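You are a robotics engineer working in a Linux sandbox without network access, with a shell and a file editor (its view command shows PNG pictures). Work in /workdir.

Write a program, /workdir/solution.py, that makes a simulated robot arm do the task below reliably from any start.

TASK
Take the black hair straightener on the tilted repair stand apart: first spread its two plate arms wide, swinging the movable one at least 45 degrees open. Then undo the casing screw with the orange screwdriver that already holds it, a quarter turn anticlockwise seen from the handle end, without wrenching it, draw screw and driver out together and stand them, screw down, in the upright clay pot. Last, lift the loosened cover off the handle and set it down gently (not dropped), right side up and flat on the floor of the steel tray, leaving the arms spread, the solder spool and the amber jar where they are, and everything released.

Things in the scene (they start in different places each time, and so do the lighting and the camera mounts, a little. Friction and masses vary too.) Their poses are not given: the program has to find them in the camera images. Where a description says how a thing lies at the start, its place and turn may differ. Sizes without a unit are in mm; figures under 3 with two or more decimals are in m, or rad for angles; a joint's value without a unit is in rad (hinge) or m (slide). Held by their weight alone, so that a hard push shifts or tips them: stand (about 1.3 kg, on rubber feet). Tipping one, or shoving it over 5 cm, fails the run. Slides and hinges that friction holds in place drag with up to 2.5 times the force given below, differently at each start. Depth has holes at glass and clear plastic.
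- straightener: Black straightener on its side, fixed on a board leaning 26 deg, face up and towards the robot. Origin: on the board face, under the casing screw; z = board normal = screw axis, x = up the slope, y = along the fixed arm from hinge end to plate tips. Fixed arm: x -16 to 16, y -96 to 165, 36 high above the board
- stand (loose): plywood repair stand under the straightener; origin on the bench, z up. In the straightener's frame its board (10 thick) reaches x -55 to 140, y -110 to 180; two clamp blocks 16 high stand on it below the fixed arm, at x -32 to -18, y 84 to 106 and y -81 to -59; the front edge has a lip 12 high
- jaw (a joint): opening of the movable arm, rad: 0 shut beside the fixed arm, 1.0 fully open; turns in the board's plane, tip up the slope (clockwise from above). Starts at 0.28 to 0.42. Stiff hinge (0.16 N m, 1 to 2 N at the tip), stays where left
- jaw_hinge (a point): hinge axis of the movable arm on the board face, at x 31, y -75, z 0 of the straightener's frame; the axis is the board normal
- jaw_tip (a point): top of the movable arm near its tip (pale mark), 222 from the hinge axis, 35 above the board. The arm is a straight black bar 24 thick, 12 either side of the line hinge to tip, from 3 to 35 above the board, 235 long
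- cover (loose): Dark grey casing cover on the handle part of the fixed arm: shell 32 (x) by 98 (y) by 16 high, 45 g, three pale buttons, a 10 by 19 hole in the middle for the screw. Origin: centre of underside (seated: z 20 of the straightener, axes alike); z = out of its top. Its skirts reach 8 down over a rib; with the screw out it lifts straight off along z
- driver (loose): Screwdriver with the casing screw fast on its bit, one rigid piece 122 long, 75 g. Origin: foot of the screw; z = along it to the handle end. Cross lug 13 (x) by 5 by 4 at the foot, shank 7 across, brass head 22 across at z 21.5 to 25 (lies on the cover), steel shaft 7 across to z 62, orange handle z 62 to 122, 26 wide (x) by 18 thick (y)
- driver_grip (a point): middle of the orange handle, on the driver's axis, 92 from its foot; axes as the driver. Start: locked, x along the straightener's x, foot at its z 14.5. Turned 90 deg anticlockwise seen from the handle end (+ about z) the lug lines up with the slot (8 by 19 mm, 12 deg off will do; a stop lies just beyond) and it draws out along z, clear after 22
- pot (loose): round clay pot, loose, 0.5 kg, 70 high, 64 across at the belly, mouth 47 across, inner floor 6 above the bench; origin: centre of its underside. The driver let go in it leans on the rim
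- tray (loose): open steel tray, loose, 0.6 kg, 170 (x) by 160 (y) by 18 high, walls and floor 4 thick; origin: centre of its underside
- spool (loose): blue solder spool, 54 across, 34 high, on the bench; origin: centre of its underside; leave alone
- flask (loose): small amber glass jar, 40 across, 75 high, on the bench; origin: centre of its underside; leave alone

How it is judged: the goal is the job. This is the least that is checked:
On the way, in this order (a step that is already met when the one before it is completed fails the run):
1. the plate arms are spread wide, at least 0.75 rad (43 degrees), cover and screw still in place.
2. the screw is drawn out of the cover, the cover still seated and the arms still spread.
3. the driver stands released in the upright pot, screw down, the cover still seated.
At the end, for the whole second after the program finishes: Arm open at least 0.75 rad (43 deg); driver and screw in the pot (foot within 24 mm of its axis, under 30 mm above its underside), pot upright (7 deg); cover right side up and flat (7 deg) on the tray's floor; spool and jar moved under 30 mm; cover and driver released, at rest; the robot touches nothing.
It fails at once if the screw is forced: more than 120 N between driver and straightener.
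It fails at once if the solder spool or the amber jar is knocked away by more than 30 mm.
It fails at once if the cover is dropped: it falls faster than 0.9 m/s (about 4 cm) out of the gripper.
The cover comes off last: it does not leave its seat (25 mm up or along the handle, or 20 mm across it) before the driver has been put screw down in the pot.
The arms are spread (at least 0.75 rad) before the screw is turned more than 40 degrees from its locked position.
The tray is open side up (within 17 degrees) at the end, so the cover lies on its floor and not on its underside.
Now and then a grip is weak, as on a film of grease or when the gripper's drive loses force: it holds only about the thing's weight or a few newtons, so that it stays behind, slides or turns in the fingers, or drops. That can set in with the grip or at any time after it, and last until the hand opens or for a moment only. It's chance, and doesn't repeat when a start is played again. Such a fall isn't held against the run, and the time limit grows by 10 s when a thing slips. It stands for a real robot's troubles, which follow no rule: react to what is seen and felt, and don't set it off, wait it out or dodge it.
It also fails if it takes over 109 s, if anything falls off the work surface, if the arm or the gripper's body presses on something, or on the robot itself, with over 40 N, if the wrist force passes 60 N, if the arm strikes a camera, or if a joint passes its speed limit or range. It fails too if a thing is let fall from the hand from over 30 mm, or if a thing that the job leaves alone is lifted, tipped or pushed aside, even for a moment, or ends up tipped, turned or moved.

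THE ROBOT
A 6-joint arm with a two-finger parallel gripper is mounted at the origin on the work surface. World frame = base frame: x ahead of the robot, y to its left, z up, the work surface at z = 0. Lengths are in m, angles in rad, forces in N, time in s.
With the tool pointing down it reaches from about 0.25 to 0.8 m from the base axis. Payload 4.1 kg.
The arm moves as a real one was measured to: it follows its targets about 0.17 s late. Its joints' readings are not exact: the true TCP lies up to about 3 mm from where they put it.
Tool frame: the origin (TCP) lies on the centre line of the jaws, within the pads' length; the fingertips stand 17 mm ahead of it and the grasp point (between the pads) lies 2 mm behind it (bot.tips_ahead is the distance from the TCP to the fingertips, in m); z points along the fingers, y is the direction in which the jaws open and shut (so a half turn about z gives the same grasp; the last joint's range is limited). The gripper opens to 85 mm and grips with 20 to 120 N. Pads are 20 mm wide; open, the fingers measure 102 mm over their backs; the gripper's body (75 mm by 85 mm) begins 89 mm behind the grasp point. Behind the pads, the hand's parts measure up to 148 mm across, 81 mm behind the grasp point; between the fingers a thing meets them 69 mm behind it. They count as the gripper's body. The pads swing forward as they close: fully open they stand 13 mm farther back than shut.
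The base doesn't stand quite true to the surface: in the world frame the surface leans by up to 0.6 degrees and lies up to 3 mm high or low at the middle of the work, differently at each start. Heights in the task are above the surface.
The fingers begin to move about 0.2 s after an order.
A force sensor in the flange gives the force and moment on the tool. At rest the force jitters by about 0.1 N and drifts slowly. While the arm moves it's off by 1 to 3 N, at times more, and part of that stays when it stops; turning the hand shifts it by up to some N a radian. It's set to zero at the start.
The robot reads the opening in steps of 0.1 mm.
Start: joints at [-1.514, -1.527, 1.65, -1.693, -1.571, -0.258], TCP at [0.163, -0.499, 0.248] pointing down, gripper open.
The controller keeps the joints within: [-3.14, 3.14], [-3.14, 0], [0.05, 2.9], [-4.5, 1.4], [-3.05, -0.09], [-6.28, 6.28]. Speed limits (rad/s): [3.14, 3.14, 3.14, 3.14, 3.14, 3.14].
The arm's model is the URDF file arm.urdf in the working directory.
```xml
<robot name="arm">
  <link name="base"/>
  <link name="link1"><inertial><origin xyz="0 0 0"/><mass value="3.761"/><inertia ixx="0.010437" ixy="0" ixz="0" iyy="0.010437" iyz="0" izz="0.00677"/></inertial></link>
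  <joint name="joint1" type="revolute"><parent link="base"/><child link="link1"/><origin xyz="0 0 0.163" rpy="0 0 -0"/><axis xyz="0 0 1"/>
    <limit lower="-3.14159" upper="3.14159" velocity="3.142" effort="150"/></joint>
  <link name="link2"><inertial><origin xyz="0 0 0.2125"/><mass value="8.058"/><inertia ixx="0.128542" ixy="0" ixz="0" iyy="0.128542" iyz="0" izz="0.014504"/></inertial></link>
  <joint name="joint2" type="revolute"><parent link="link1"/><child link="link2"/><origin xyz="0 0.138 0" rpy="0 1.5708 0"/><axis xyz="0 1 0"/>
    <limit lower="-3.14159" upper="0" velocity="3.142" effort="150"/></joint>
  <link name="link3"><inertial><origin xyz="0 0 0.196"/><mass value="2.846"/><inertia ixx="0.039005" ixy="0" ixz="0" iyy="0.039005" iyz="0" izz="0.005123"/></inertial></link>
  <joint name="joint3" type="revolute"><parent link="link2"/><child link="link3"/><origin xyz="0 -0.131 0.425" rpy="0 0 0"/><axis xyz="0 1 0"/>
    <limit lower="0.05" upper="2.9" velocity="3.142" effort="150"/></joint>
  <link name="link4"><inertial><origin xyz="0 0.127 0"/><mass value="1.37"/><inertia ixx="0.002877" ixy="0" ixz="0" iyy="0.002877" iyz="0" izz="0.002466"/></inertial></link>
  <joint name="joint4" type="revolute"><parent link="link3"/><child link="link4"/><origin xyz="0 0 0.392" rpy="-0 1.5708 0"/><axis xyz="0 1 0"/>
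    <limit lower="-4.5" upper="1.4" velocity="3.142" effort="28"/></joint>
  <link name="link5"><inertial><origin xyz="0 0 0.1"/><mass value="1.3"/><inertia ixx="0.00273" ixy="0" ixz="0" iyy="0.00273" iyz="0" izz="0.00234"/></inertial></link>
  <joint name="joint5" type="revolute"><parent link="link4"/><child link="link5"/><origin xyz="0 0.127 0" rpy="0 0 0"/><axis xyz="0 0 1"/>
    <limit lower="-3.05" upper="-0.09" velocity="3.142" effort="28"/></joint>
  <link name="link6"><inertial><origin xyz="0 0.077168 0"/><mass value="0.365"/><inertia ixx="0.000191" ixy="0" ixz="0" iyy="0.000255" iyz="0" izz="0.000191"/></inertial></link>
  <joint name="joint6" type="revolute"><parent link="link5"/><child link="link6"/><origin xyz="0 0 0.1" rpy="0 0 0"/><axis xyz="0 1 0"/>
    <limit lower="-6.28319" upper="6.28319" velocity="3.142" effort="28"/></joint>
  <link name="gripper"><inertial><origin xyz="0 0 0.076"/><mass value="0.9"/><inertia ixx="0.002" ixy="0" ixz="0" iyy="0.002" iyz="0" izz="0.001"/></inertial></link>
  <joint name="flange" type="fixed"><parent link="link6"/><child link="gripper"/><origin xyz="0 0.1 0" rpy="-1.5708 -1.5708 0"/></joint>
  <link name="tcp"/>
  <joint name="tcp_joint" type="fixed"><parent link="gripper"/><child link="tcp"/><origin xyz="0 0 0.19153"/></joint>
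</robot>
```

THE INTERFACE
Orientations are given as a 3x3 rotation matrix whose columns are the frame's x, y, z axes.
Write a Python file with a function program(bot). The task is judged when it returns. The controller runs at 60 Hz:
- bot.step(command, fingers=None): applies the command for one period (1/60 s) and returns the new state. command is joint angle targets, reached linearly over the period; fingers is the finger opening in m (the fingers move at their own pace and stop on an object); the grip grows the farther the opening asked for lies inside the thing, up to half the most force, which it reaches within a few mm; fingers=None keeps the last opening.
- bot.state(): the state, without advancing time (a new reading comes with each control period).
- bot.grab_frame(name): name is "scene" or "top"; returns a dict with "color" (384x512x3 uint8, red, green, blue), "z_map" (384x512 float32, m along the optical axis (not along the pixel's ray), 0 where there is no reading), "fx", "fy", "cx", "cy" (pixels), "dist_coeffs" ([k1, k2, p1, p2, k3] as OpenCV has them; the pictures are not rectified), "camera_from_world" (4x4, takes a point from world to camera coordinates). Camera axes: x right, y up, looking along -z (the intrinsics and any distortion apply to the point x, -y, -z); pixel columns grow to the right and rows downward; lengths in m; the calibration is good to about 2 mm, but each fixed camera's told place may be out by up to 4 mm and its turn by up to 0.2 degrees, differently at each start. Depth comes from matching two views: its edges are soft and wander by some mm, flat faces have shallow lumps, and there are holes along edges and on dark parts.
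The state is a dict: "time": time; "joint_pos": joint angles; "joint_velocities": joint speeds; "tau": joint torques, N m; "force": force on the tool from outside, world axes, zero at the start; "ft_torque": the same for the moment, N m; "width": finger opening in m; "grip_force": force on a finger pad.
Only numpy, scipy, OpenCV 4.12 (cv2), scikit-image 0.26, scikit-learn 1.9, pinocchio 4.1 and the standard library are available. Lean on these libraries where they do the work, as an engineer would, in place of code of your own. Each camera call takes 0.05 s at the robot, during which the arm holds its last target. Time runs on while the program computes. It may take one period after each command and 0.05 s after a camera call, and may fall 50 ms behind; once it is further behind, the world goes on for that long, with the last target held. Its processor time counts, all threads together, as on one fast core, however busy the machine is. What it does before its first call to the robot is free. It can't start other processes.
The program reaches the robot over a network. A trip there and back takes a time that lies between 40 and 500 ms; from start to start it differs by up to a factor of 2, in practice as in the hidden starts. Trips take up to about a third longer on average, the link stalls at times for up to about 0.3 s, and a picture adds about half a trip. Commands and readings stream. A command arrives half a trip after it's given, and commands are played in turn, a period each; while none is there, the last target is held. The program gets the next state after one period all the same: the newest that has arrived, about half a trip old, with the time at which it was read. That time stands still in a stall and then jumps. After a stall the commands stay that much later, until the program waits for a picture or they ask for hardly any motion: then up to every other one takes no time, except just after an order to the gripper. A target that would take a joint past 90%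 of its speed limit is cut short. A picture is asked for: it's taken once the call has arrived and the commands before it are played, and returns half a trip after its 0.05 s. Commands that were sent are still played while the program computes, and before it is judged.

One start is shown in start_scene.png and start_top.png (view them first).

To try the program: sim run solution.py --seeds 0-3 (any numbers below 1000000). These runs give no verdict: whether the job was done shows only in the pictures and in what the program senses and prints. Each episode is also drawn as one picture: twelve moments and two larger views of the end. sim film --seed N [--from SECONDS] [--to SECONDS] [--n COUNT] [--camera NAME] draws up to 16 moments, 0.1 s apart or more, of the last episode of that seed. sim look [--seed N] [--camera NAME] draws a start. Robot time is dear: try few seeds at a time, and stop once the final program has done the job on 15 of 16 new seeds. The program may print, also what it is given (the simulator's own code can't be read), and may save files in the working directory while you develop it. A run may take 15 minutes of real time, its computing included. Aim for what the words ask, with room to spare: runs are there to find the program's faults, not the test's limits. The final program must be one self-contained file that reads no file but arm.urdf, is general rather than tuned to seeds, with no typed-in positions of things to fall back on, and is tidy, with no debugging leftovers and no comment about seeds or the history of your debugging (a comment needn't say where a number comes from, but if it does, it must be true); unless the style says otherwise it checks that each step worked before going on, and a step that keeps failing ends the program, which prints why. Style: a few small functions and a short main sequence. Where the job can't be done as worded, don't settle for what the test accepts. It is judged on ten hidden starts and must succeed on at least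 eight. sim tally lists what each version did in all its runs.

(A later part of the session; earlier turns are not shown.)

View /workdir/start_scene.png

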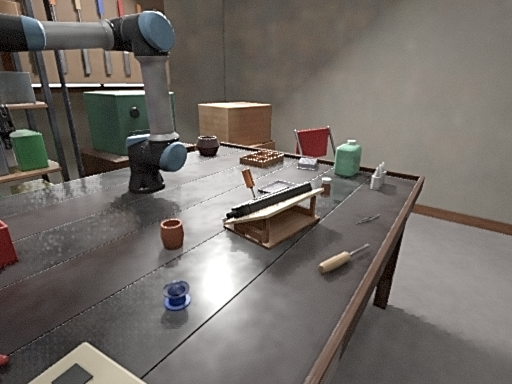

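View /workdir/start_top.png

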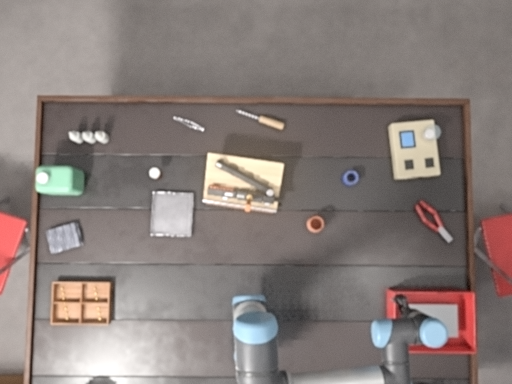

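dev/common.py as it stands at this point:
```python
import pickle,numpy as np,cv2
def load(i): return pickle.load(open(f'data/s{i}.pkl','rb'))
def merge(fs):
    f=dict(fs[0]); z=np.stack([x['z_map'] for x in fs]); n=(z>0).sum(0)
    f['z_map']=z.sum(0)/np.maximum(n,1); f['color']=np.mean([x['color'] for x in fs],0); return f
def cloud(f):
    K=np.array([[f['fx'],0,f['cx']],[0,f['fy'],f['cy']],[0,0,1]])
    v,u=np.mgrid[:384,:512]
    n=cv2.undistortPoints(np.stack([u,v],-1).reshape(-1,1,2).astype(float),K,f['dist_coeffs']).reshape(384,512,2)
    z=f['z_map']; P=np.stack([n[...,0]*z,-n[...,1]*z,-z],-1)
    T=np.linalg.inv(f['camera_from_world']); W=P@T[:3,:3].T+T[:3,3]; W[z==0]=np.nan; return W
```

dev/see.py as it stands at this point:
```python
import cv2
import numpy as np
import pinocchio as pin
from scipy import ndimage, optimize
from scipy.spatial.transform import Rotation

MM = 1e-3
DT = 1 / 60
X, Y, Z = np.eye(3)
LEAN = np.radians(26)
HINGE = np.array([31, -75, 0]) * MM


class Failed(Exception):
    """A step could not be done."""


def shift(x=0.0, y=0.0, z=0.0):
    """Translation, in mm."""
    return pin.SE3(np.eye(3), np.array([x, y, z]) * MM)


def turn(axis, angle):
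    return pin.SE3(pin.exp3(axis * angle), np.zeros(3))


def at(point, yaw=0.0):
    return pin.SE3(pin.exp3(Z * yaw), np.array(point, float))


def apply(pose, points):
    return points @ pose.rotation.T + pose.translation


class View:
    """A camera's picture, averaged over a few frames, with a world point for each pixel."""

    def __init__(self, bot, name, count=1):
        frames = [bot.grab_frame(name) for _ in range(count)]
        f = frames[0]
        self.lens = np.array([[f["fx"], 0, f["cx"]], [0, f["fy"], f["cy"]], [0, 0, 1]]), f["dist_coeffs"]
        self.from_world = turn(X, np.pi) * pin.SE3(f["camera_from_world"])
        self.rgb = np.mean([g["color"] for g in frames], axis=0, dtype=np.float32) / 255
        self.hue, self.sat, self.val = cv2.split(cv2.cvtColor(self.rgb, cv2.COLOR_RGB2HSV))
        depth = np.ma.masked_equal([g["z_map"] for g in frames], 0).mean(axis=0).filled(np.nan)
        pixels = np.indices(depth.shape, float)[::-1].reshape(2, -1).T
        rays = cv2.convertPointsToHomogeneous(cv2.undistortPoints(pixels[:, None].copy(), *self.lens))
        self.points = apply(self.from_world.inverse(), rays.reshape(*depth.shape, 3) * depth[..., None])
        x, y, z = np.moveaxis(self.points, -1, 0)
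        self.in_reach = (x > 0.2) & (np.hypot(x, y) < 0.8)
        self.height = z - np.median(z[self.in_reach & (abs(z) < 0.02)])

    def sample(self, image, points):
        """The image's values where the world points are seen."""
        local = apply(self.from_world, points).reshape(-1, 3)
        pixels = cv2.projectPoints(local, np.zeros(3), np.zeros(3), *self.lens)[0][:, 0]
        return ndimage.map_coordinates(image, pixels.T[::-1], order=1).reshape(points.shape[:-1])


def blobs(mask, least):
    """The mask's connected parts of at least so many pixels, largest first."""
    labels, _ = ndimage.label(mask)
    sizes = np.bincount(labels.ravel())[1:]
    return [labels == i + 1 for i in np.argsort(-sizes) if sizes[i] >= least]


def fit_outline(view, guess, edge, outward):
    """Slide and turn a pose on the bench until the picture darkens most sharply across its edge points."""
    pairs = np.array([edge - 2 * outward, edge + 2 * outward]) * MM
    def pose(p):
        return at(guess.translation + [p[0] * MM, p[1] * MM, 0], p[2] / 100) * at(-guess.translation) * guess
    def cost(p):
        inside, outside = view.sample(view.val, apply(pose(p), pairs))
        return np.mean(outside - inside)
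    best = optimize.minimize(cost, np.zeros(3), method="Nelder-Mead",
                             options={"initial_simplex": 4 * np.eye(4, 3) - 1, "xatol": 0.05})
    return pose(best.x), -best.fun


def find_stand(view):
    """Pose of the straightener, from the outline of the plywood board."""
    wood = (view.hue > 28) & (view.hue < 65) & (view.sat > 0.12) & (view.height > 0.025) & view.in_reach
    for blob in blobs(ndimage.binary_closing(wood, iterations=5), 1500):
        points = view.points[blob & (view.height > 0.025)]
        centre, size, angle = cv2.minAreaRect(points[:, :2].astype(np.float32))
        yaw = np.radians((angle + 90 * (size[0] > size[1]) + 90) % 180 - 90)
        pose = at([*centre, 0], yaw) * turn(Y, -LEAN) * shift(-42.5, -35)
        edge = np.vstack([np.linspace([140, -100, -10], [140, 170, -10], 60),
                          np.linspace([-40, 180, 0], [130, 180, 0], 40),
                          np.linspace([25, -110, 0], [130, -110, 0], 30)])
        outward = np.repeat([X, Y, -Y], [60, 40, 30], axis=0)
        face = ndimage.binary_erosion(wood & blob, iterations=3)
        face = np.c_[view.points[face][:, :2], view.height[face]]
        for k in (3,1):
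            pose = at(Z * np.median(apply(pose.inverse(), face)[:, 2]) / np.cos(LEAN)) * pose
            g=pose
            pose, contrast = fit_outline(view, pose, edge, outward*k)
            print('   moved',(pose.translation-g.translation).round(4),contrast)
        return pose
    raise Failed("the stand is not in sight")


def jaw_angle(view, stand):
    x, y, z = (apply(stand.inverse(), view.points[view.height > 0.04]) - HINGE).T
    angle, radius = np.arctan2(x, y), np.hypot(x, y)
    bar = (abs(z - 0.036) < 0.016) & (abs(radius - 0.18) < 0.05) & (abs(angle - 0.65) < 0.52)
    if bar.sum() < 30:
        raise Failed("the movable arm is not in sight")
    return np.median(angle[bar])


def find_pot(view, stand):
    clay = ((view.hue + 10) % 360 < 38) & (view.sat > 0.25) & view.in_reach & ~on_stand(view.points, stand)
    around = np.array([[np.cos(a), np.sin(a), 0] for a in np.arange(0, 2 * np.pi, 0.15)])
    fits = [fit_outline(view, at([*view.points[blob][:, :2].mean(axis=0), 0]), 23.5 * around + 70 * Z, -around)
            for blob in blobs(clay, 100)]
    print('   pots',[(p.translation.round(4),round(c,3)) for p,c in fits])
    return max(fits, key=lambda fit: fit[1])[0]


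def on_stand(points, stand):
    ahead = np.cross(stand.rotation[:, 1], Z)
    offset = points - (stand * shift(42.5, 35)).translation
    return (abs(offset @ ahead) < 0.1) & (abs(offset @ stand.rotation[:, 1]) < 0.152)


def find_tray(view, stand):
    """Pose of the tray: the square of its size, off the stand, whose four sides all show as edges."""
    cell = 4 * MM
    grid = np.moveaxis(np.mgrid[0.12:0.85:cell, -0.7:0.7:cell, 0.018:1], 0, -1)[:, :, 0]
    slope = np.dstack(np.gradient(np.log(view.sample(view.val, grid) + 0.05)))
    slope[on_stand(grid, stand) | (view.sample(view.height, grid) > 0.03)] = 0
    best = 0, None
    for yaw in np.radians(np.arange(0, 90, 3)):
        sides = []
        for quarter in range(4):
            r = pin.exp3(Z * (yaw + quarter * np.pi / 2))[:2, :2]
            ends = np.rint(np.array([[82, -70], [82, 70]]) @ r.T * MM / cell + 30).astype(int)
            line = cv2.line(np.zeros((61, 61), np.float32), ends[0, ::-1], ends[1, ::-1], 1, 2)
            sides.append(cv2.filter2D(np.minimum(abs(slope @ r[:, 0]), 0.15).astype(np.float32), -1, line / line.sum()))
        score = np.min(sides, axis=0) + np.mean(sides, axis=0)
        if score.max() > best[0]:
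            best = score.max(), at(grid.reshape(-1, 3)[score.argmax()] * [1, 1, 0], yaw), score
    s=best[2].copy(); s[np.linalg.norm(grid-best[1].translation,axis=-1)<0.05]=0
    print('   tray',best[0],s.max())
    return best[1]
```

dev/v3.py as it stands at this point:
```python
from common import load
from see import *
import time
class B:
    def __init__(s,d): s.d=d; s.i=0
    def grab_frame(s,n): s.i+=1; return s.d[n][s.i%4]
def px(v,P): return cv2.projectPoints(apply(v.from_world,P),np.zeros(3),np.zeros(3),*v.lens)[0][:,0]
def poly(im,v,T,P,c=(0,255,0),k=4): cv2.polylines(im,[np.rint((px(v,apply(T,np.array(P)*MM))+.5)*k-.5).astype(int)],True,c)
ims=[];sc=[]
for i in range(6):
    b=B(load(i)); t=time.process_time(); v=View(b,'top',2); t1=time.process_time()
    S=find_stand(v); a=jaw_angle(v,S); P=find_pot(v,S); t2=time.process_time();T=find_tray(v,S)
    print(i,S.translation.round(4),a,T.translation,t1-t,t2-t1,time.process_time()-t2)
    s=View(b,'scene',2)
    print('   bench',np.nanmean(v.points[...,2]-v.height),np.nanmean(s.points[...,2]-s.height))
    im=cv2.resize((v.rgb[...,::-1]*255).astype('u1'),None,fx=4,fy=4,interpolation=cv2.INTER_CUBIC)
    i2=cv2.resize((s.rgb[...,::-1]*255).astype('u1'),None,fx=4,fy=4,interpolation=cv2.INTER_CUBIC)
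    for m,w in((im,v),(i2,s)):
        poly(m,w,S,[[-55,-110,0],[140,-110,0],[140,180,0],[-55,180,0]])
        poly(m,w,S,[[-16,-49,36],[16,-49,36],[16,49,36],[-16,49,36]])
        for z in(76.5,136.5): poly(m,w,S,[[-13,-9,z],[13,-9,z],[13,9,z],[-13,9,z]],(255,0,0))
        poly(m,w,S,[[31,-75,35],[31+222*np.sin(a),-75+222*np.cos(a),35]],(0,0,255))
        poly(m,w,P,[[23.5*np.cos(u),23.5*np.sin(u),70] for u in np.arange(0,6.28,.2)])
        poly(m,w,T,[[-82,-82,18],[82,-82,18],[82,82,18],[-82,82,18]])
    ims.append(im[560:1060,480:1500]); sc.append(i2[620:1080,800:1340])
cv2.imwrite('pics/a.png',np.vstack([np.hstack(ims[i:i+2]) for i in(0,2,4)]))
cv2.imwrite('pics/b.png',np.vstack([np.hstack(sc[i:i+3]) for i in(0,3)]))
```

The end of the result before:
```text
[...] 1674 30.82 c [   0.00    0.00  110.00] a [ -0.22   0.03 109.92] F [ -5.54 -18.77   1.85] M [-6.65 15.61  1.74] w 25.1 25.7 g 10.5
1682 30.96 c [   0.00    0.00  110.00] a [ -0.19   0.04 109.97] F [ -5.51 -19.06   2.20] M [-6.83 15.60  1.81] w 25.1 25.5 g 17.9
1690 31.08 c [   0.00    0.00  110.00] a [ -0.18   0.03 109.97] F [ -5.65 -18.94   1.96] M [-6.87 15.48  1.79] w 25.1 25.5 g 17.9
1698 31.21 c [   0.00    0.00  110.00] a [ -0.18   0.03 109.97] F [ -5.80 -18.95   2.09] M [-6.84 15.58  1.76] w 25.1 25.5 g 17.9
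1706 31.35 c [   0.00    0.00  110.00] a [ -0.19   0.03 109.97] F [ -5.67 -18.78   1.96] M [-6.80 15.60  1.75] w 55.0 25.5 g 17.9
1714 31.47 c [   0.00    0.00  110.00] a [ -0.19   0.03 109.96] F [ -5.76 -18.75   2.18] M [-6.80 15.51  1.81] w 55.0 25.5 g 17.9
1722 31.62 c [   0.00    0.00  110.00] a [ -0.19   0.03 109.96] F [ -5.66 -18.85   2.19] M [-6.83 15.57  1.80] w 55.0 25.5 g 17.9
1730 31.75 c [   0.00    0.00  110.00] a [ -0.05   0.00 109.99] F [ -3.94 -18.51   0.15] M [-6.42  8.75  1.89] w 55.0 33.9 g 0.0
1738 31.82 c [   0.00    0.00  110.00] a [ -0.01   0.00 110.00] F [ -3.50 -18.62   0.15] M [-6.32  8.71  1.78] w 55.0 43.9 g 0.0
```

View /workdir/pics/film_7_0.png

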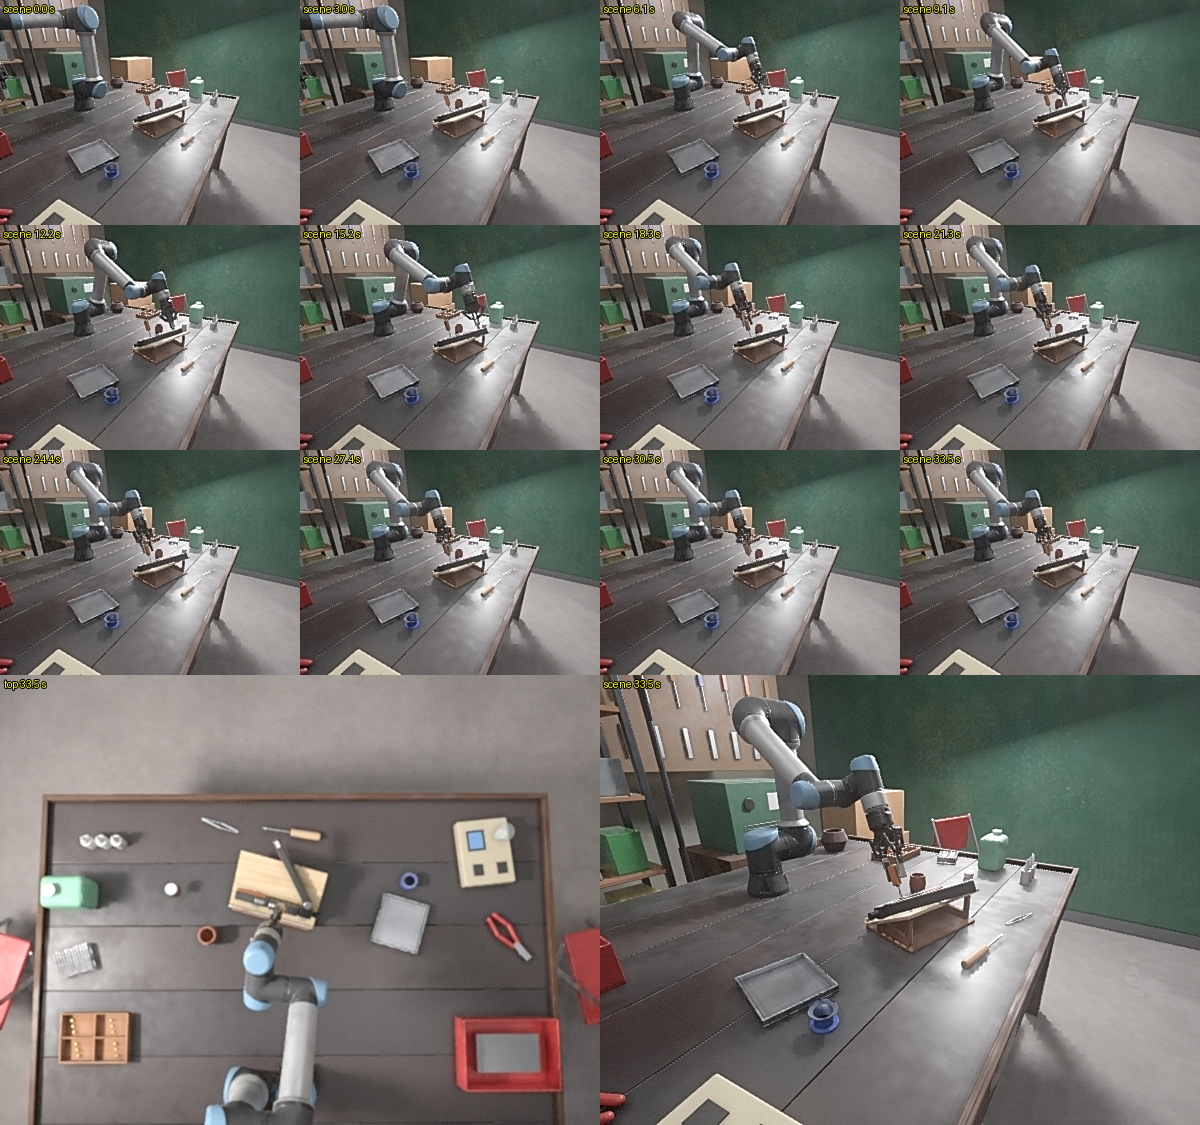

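```bash
cd /workdir; cat > solution.py <<'E'
"""Takes the hair straightener apart: spreads its arms, stands the screwdriver in the pot, lays the cover in the tray.

Poses are those that the top camera sees, with the bench at z = 0. The arm finds its own
offset from them by touch. Poses are in metres; shift() and the outlines take millimetres.
"""
import cv2
import numpy as np
import pinocchio as pin
from scipy import ndimage, optimize

MM = 1e-3
RATE = 60
X, Y, Z = np.eye(3)


class Failed(Exception):
    """A step could not be done."""


def shift(x=0.0, y=0.0, z=0.0):
    return pin.SE3(np.eye(3), np.array([x, y, z]) * MM)


def turn(axis, angle):
    return pin.SE3(pin.exp3(axis * angle), np.zeros(3))


def at(point, yaw=0.0):
    return pin.SE3(pin.exp3(Z * yaw), np.array(point, float))


def apply(pose, points):
    return points @ pose.rotation.T + pose.translation


DOWN = turn(X, np.pi)                   # the tool pointing along -z
QUARTER = turn(Z, np.pi / 2)
LEAN = np.radians(26)
HINGE = np.array([31, -75, 0]) * MM
SCREW_SEAT = shift(z=14.5)
COVER_SEAT = shift(z=20)
TIPS = 17                               # mm from the TCP to the shut fingertips
CARRY = 140                             # mm under a carried thing, enough to clear the stand
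LOOKOUT = (0.3, 0.0, 0.25)              # the hand hides nothing from the top camera here


# ---------------------------------------------------------------- seeing

class View:
    """A camera's picture, averaged over some frames, with a point in space for each pixel."""

    def __init__(self, bot, name, count=1):
        frames = [bot.grab_frame(name) for _ in range(count)]
        f = frames[0]
        self.lens = np.array([[f["fx"], 0, f["cx"]], [0, f["fy"], f["cy"]], [0, 0, 1]]), f["dist_coeffs"]
        self.rgb = np.mean([g["color"] for g in frames], axis=0, dtype=np.float32) / 255
        self.hue, self.sat, self.val = cv2.split(cv2.cvtColor(self.rgb, cv2.COLOR_RGB2HSV))
        depth = np.ma.masked_equal([g["z_map"] for g in frames], 0).mean(axis=0).filled(np.nan)
        pixels = np.indices(depth.shape, float)[::-1].reshape(2, 1, -1).T.copy()
        rays = cv2.convertPointsToHomogeneous(cv2.undistortPoints(pixels, *self.lens))
        camera = pin.SE3(f["camera_from_world"]).inverse() * DOWN
        points = apply(camera, rays.reshape(*depth.shape, 3) * depth[..., None])
        x, y, z = np.moveaxis(points, -1, 0)
        self.in_reach = (x > 0.2) & (np.hypot(x, y) < 0.8)
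        bench = np.median(z[self.in_reach & (abs(z) < 0.02)])
        self.camera, self.points, self.height = at(-bench * Z) * camera, points - bench * Z, z - bench

    def sample(self, image, points):
        """The image's values where the points are seen."""
        local = apply(self.camera.inverse(), points).reshape(-1, 3)
        pixels = np.vstack([cv2.projectPoints(part, np.zeros(3), np.zeros(3), *self.lens)[0][:, 0]
                            for part in np.array_split(local, len(local) // 500 + 1)])
        return ndimage.map_coordinates(image, pixels.T[::-1], np.float32, order=1).reshape(points.shape[:-1])


def blobs(mask, least):
    """The mask's connected parts of at least so many pixels, largest first."""
    labels, _ = ndimage.label(mask)
    sizes = np.bincount(labels.ravel())[1:]
    return [labels == i + 1 for i in np.argsort(-sizes) if sizes[i] >= least]


def fit_outline(view, guess, edge, darker):
    """Slides and turns a pose on the bench until the picture darkens most across its edge points."""
    pairs = np.array([edge - darker, edge + darker]) * MM

    def pose(p):
        return at(guess.translation + [p[0] * MM, p[1] * MM, 0], p[2] / 100) * at(-guess.translation) * guess

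    def cost(p):
        return np.diff(view.sample(view.val, apply(pose(p), pairs)), axis=0).mean()

    best = optimize.minimize(cost, np.zeros(3), method="Nelder-Mead",
                             options={"initial_simplex": 4 * np.eye(4, 3) - 1, "xatol": 0.05})
    return pose(best.x), -best.fun


def find_stand(view):
    """Pose of the straightener, from the back and side edges of the plywood board."""
    raised = view.in_reach & (view.height > 0.025)
    wood = raised & (view.hue > 25) & (view.hue < 70) & (view.sat > 0.1)
    found = blobs(raised & ndimage.binary_closing(wood, iterations=5), 2000)
    if not found:
        raise Failed("the stand is not in sight")
    centre, size, angle = cv2.minAreaRect(view.points[found[0]][:, :2].astype(np.float32))
    yaw = np.radians((angle + 90 * (size[0] > size[1]) + 90) % 180 - 90)
    pose = at([*centre, 0], yaw) * turn(Y, -LEAN) * shift(-42.5, -35)
    face = view.points[ndimage.binary_erosion(wood & found[0], iterations=3)]
    edge = np.vstack([np.linspace([140, -100, -10], [140, 170, -10], 60),
                      np.linspace([-40, 180, 0], [130, 180, 0], 40),
                      np.linspace([25, -110, 0], [130, -110, 0], 30)])
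    for span in (8, 4, 2):
        pose = at(Z * np.median(apply(pose.inverse(), face)[:, 2]) / np.cos(LEAN)) * pose
        pose, _ = fit_outline(view, pose, edge, span * np.repeat([X, Y, -Y], [60, 40, 30], axis=0))
    return pose


def over_stand(points, stand):
    along = stand.rotation[:, 1]
    offset = points - (stand * shift(42.5, 35)).translation
    return (abs(offset @ np.cross(along, Z)) < 0.1) & (abs(offset @ along) < 0.152)


def jaw_angle(view, stand):
    x, y, z = (apply(stand.inverse(), view.points[view.height > 0.04]) - HINGE).T
    angle, radius = np.arctan2(x, y), np.hypot(x, y)
    bar = (abs(z - 0.036) < 0.016) & (abs(radius - 0.18) < 0.05) & (abs(angle - 0.65) < 0.52)
    if bar.sum() < 30:
        raise Failed("the movable arm is not in sight")
    return np.median(angle[bar])


def find_pot(view, stand):
    """Pose of the pot: the clay-coloured thing with a dark, round mouth."""
    clay = ((view.hue + 10) % 360 < 38) & (view.sat > 0.25) & view.in_reach & ~over_stand(view.points, stand)
    around = np.array([[np.cos(a), np.sin(a), 0] for a in np.arange(0, 2 * np.pi, 0.15)])
    patches = [view.points[blob][:, :2] for blob in blobs(clay, 80)]
    fits = [fit_outline(view, at([*patch.mean(axis=0), 0]), 23.5 * around + 70 * Z, -3 * around)
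            for patch in patches if np.ptp(patch, axis=0).max() < 0.1]
    if not fits:
        raise Failed("the pot is not in sight")
    return at(max(fits, key=lambda fit: fit[1])[0].translation)


def find_tray(view, stand):
    """Pose of the tray: the low square of its size whose four sides all show as edges."""
    cell = 4 * MM
    grid = np.stack(np.mgrid[0.2:0.85:cell, -0.65:0.65:cell, 0.018:1], axis=-1)[:, :, 0]
    slope = np.dstack(np.gradient(np.log(view.sample(view.val, grid) + 0.05)))
    slope[over_stand(grid, stand) | (view.sample(view.height, grid) > 0.03)] = 0
    best, pose = 0.1, None
    for yaw in np.radians(np.arange(0, 90, 3)):
        sides = []
        for quarter in range(4):
            r = pin.exp3(Z * (yaw + quarter * np.pi / 2))[:2, :2]
            ends = np.rint(np.array([[82, -70], [82, 70]]) @ r.T * MM / cell + 30).astype(int)
            line = cv2.line(np.zeros((61, 61)), ends[0, ::-1], ends[1, ::-1], 1, 2)
            sides.append(cv2.filter2D(np.minimum(abs(slope @ r[:, 0]), 0.15), -1, line / line.sum()))
        score = np.min(sides, axis=0) + np.mean(sides, axis=0)
        if score.max() > best:
            best, pose = score.max(), at(grid.reshape(-1, 3)[score.argmax()] * [1, 1, 0], yaw)
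    if pose is None:
        raise Failed("the tray is not in sight")
    return pose


# ---------------------------------------------------------------- moving and feeling

class Arm:
    def __init__(self, bot):
        self.model = pin.buildModelFromUrdf("arm.urdf")
        self.data, self.tcp = self.model.createData(), self.model.getFrameId("tcp")
        self.bot, self.state = bot, bot.state()
        self.base = pin.SE3.Identity()
        self.q = self.state["joint_pos"].copy()
        self.target = self.fk(self.q)

    def fk(self, q):
        pin.framesForwardKinematics(self.model, self.data, q)
        return self.base * self.data.oMf[self.tcp]

    def ik(self, pose, q):
        for _ in range(2):
            error = pin.log6(self.fk(q).actInv(pose)).vector
            q = q + np.linalg.solve(pin.computeFrameJacobian(self.model, self.data, q, self.tcp), error)
        return q

    def position(self):
        return self.fk(self.state["joint_pos"]).translation

    def correct(self, error):
        """Takes note that a thing was felt this far from where it was seen."""
        self.base, self.target = at(-error) * self.base, at(-error) * self.target

    def nearest(self, frame, grip, count):
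        """Of the frame's `count` even turns about z, the one that the hand turns least to reach."""
        options = [frame * turn(Z, 2 * np.pi * i / count) for i in range(count)]
        return max(options, key=lambda pose: np.trace(self.target.actInv(pose * grip).rotation))

    def step(self, pose, fingers=None):
        self.q, self.target = self.ik(pose, self.q), pose
        self.state = self.bot.step(self.q, None if fingers is None else fingers * MM)

    def wait(self, seconds, fingers=None):
        end = self.state["time"] + seconds
        while self.state["time"] < end:
            self.step(self.target, fingers)

    def settle(self):
        """Waits until the arm has caught up with its target and is still."""
        self.wait(0.3)
        for _ in range(10):
            before = self.position()
            self.wait(0.1)
            if np.linalg.norm(self.position() - before) < 0.15 * MM:
                break

    def move(self, goal, speed=0.55, fingers=None, stop=lambda: False):
        """Moves smoothly along a straight line; False if `stop` cut it short."""
        start = self.target
        path, spin = goal.translation - start.translation, pin.log3(start.actInv(goal).rotation)
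        length, angle = np.linalg.norm(path), np.linalg.norm(spin)
        seconds = max(0.2, 1.875 * length / speed, 2 * length ** 0.5, angle, 0.8 * angle ** 0.5)
        for s in ease(seconds):
            if stop():
                return False
            self.step(pin.SE3(start.rotation @ pin.exp3(s * spin), start.translation + s * path), fingers)
        return True

    def touch(self, direction, reach):
        """Creeps on until something resists, at most `reach` mm; stays where it met it."""
        self.settle()
        start, unloaded, depth = self.target, self.state["force"], 0.0
        while depth < reach * MM:
            reached = (self.position() - start.translation) @ direction
            if (unloaded - self.state["force"]) @ direction > 2.5:
                self.settle()
                # The force reading wanders in motion; a true contact also keeps the arm short of its target.
                if (self.target.translation - self.position()) @ direction > 0.06 * MM:
                    return self.move(at(direction * reached) * start)
                unloaded = self.state["force"]
            # The target never leads the arm by much, which bounds the force however late the readings come.
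            depth = min(depth + 7 * MM / RATE, reached + 1.8 * MM)
            self.step(at(direction * depth) * start)
        return False

    def width(self):
        return self.state["width"] / MM

    def fingers(self, opening, speed=60):
        """Opens or closes the fingers at `speed` mm/s and waits for them."""
        for width in np.linspace(self.width(), opening, int(abs(opening - self.width()) / speed * RATE) + 2):
            self.step(self.target, width)
        self.wait(0.6)

    def holds(self, thickness):
        return abs(self.width() - thickness) < 2.5 and self.state["grip_force"] > 0.1

    def centre_on(self, thickness):
        """Closes slowly until one pad meets the thing, and moves over to have it midway between the pads."""
        self.settle()
        pose, unloaded, opening = self.target, self.state["ft_torque"], self.width()
        free = opening
        while self.state["grip_force"] < 0.15:
            if self.width() < thickness - 2:
                raise Failed("the fingers closed on nothing")
            free, opening = self.width(), max(opening - 18 / RATE, self.width() - 7)
            self.step(pose, max(opening, min(thickness - 0.5, self.width() - 1)))
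        gap = max(0, (free + self.width()) / 2 - thickness) / 2
        self.wait(0.15)
        side = -np.sign((self.state["ft_torque"] - unloaded) @ pose.rotation[:, 0])
        self.correct(pose.rotation[:, 1] * side * gap * MM)
        self.move(pose, fingers=thickness + 6)
        return gap


def ease(seconds):
    """Progress from 0 to 1 with least jerk, one value for each period."""
    u = np.linspace(0, 1, int(seconds * RATE) + 1)[1:]
    return u ** 3 * (10 - 15 * u + 6 * u ** 2)


def rise(arm, height=LOOKOUT[2]):
    arm.move(at(Z * max(0, height - arm.target.translation[2])) * arm.target)


def look(arm):
    """Takes the hand out of the way and a picture from above."""
    rise(arm, 0.22)
    arm.move(arm.nearest(at(LOOKOUT), DOWN, 24) * DOWN)
    return View(arm.bot, "top", 2)


# ---------------------------------------------------------------- the job

def feel_height(arm, stand):
    """Touches the top of the fixed arm to learn how high the straightener really is."""
    normal = stand.rotation[:, 2]
    top = arm.nearest(stand * shift(0, 130, 36 + TIPS), DOWN, 2) * DOWN
    arm.move(top * shift(z=-150), fingers=0)
    arm.move(top * shift(z=-13))
    if not arm.touch(-normal, 28):
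        raise Failed("the straightener is not where it was seen")
    arm.correct(arm.target.translation - top.translation)
    arm.move(top * shift(z=-20))


def spread_arms(arm, stand, angle):
    """Pushes the movable arm round its hinge with the shut fingers."""
    hand = stand.actInv(arm.nearest(stand, DOWN, 2)) * DOWN

    def behind(opening, height):
        return stand * at(HINGE, -opening) * shift(-22, 190, height + TIPS) * hand

    for _ in range(3):
        arm.move(behind(angle - 0.07, max(55, stand.actInv(arm.target).translation[2] / MM - TIPS)), fingers=0)
        arm.move(behind(angle - 0.07, 15))
        for s in ease(2.2):
            arm.step(behind((1 - s) * (angle - 0.07) + s * 0.91, 15))
        arm.move(behind(0.88, 15))
        arm.move(behind(0.88, 155))
        arm.move(stand * shift(z=175) * QUARTER * hand, fingers=52)
        angle = jaw_angle(View(arm.bot, "top"), stand)
        if angle > 0.82:
            return
    raise Failed(f"the movable arm stays at {angle:.2f} rad")


def unscrew(arm, stand):
    """Finds the handle by touch, turns the screw and draws it out. Returns the tool's pose on the driver."""
    grip, normal = shift(z=95) * DOWN, stand.rotation[:, 2]
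    unlocked = arm.nearest(stand * SCREW_SEAT * QUARTER, grip, 2)
    locked = unlocked * QUARTER.inverse()
    arm.move(unlocked * grip)
    arm.centre_on(26)
    arm.wait(0.4, fingers=54)
    arm.move(locked * grip)
    arm.wait(0.1, fingers=42)
    for _ in range(3):
        if arm.centre_on(18) < 2:
            break
    arm.fingers(13, 20)
    arm.move(unlocked * grip)
    arm.settle()
    unloaded = arm.state["force"]
    if not arm.move(unlocked * shift(z=28) * grip, 0.025, stop=lambda: (unloaded - arm.state["force"]) @ normal > 7):
        raise Failed("the screw is stuck")
    arm.move(unlocked * shift(z=80) * grip)
    View(arm.bot, "scene")
    return grip


def stand_in_pot(arm, pot, grip):
    pot = arm.nearest(pot, grip, 24)
    arm.move(pot * shift(z=CARRY) * grip)
    View(arm.bot, "scene")
    arm.move(pot * shift(z=14) * grip)
    arm.touch(-Z, 18)
    arm.fingers(60, 40)


def lift_cover(arm, stand):
    grip = shift(z=19) * QUARTER * DOWN
    seat = arm.nearest(stand * COVER_SEAT, grip, 2)
    arm.move(seat * shift(z=50) * grip, fingers=48)
    arm.move(seat * grip)
    arm.fingers(27, 30)
    arm.move(seat * shift(z=15) * grip, 0.04)
    arm.move(seat * shift(z=75) * grip)
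    return grip


def lay_in_tray(arm, tray, grip):
    tray = arm.nearest(tray, grip, 4)
    arm.move(tray * shift(z=CARRY) * grip)
    arm.move(tray * shift(z=12) * grip)
    arm.touch(-Z, 18)
    arm.fingers(50, 40)


def program(bot):
    cv2.setNumThreads(1)
    arm = Arm(bot)
    try:
        first = View(bot, "top", 2)
        stand = find_stand(first)
        pot, tray = find_pot(first, stand), find_tray(first, stand)
        feel_height(arm, stand)
        spread_arms(arm, stand, jaw_angle(first, stand))
        stand_in_pot(arm, pot, unscrew(arm, stand))
        look(arm)
        lay_in_tray(arm, tray, lift_cover(arm, stand))
        look(arm)
    except Failed as reason:
        print("Stopped:", reason)
E
cat > dev/wrap.py <<'E'


import pickle as _pk, time as _tm
np.set_printoptions(precision=4,suppress=True,linewidth=200)
_L=[];_M=[];_F=[];_G={'fing':.085}
class _Bot:
    def __init__(s,b): s.b=b; s.tips_ahead=b.tips_ahead
    def state(s): return s.b.state()
    def grab_frame(s,n):
        f=s.b.grab_frame(n); a=_G['arm']; _F.append((len(_L),n,f,a.target.homogeneous)); return f
    def step(s,q,fingers=None):
        if fingers is not None:_G['fing']=fingers
        if '_inject' in globals(): fingers=_inject(fingers)
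        st=s.b.step(q,fingers); a=_G['arm']
        _L.append(dict(st,cmd=a.target.homogeneous,act=a.fk(st['joint_pos']).homogeneous,fing=_G['fing'])); return st
def _show(r):
    if isinstance(r,pin.SE3): return 'SE3(%s %s)'%((r.translation*1e3).round(1),np.degrees(pin.rpy.matrixToRpy(r.rotation)).round(0))
    if isinstance(r,tuple): return ' '.join(map(_show,r))
    if isinstance(r,(float,np.floating)): return '%.3f'%r
    return '' if isinstance(r,View) else str(r)
def _trace(f,name):
    def g(*a,**k):
        i=len(_L);_M.append((i,name)); r=f(*a,**k)
        if name=='find_stand': _G.setdefault('S',r)
        print('%5.1f [%d-%d]'%(_L[-1]['time'] if _L else 0,i,len(_L)),name,_show(r),(_G['S'].rotation.T@a[1]*1e3).round(1) if name=='correct' else '', 'w %.1f g %.0f z %.1f'%(_L[-1]['width']*1e3,_L[-1]['grip_force'],_L[-1]['cmd'][2,3]*1e3) if len(_L)>i and name!='centre_on' else '')
        return r
    return g
for _n in 'find_stand find_pot find_tray jaw_angle spread_arms unscrew stand_in_pot lift_cover lay_in_tray look driver_in_hand find_driver find_cover pick_up in_pot cover_in_hand draw_screw pick_up_driver pick_up_cover in_seat'.split():
    if _n in globals(): globals()[_n]=_trace(globals()[_n],_n)
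for _n in 'touch correct'.split(): setattr(Arm,_n,_trace(getattr(Arm,_n),_n))
_i=Arm.__init__
def _init(s,b): _G['arm']=s; _i(s,b)
Arm.__init__=_init
_p=program
def program(bot):
    try: _p(_Bot(bot))
    finally:
        tag=int(abs(_F[0][2]['camera_from_world'][0,3])*1e7); print('tag',tag,'base',_G['arm'].base.translation*1e3)
        _pk.dump((_L,_M,_G['S'].homogeneous),open(f'data/log_{tag}.pkl','wb')); _pk.dump(_F,open(f'data/fr_{tag}.pkl','wb'))
E
cat > dev/prof.py <<'E'
import sys; sys.path.insert(0,'.')
from common import load
from solution import *
import time
cv2.setNumThreads(1)
class B:
    def __init__(s,d): s.d=d; s.i=0
    def grab_frame(s,n): s.i+=1; return s.d[n][s.i%4]
for i in range(6):
    b=B(load(i)); t=time.process_time(); v=View(b,'top',2); t1=time.process_time()
    S=find_stand(v); a=jaw_angle(v,S); P=find_pot(v,S); t2=time.process_time();T=find_tray(v,S)
    print(i,S.translation.round(4),a,P.translation,T.translation,t1-t,t2-t1,time.process_time()-t2)
E
python3 dev/prof.py; python3 - <<'E'
import pickle,numpy as np
L,M,S=pickle.load(open('/workdir/data/log.pkl','rb'))
print([round(l['grip_force'],3) for l in L[1105:1135]],[round(l['grip_force'],3) for l in L[1605:1640]])
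for a,b in((1090,1180),(1600,1658)):
    R=L[a]['cmd'][:3,:3]; print(R.T@(L[b]['force']-L[a]['force']),R.T@(L[b]['ft_torque']-L[a]['ft_torque']))
E
```

```text
0 [0.5871 0.039  0.0518] 0.38211541142351463 [0.48575751 0.29367584 0.        ] [ 0.524 -0.35   0.   ] 0.9142022990000003 0.13182663500000036 1.849687661
1 [ 0.5897 -0.0832  0.0504] 0.4192710240581816 [ 0.52358916 -0.28699801  0.        ] [0.528 0.334 0.   ] 0.9812552710000002 0.10099168600000041 1.73910433
2 [ 0.5797 -0.0531  0.0543] 0.30969492073691895 [0.44020418 0.32127295 0.        ] [ 0.6   -0.318  0.   ] 0.459383110000001 0.09309218699999988 1.7908191999999996
3 [ 0.6073 -0.1124  0.0525] 0.40089293175324947 [ 0.49093951 -0.26596797  0.        ] [0.44  0.374 0.   ] 0.705079907 0.1057393729999987 1.811026711000002
4 [ 0.5872 -0.0665  0.0544] 0.2929646183814065 [ 0.43731125 -0.18188652  0.        ] [0.42  0.358 0.   ] 0.4408816840000007 0.10350714900000213 2.0039844219999985
5 [0.4831 0.1007 0.0535] 0.3031775100616684 [0.43399896 0.43521393 0.        ] [ 0.544 -0.346  0.   ] 0.041917347000001826 0.09695947999999888 1.9857087520000007
[0.005, 0.013, 0.008, 0.027, 0.022, 0.022, 0.009, 0.01, 0.026, 0.03, 0.032, 0.033, 0.033, 0.046, 0.049, 0.055, 0.059, 0.091, 0.109, 0.125, 0.139, 0.151, 0.164, 0.174, 0.185, 0.165, 0.173, 0.18, 0.218, 0.229] [0.046, 0.035, 0.038, 0.04, 0.042, 0.042, 0.04, 0.036, 0.031, 0.034, 0.051, 0.061, 0.06, 0.062, 0.064, 0.063, 0.063, 0.062, 0.061, 0.061, 0.06, 0.061, 0.066, 0.085, 0.14, 0.215, 0.24, 0.25, 0.258, 0.297, 0.297, 0.297, 0.297, 0.297, 0.297]
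[-0.01359666  0.91078822 -1.27746106] [-0.4493045   0.00825102 -0.00638452]
[ 0.09747842 -0.71921607 -1.33689475] [ 0.38218403  0.0107608  -0.00623496]
```

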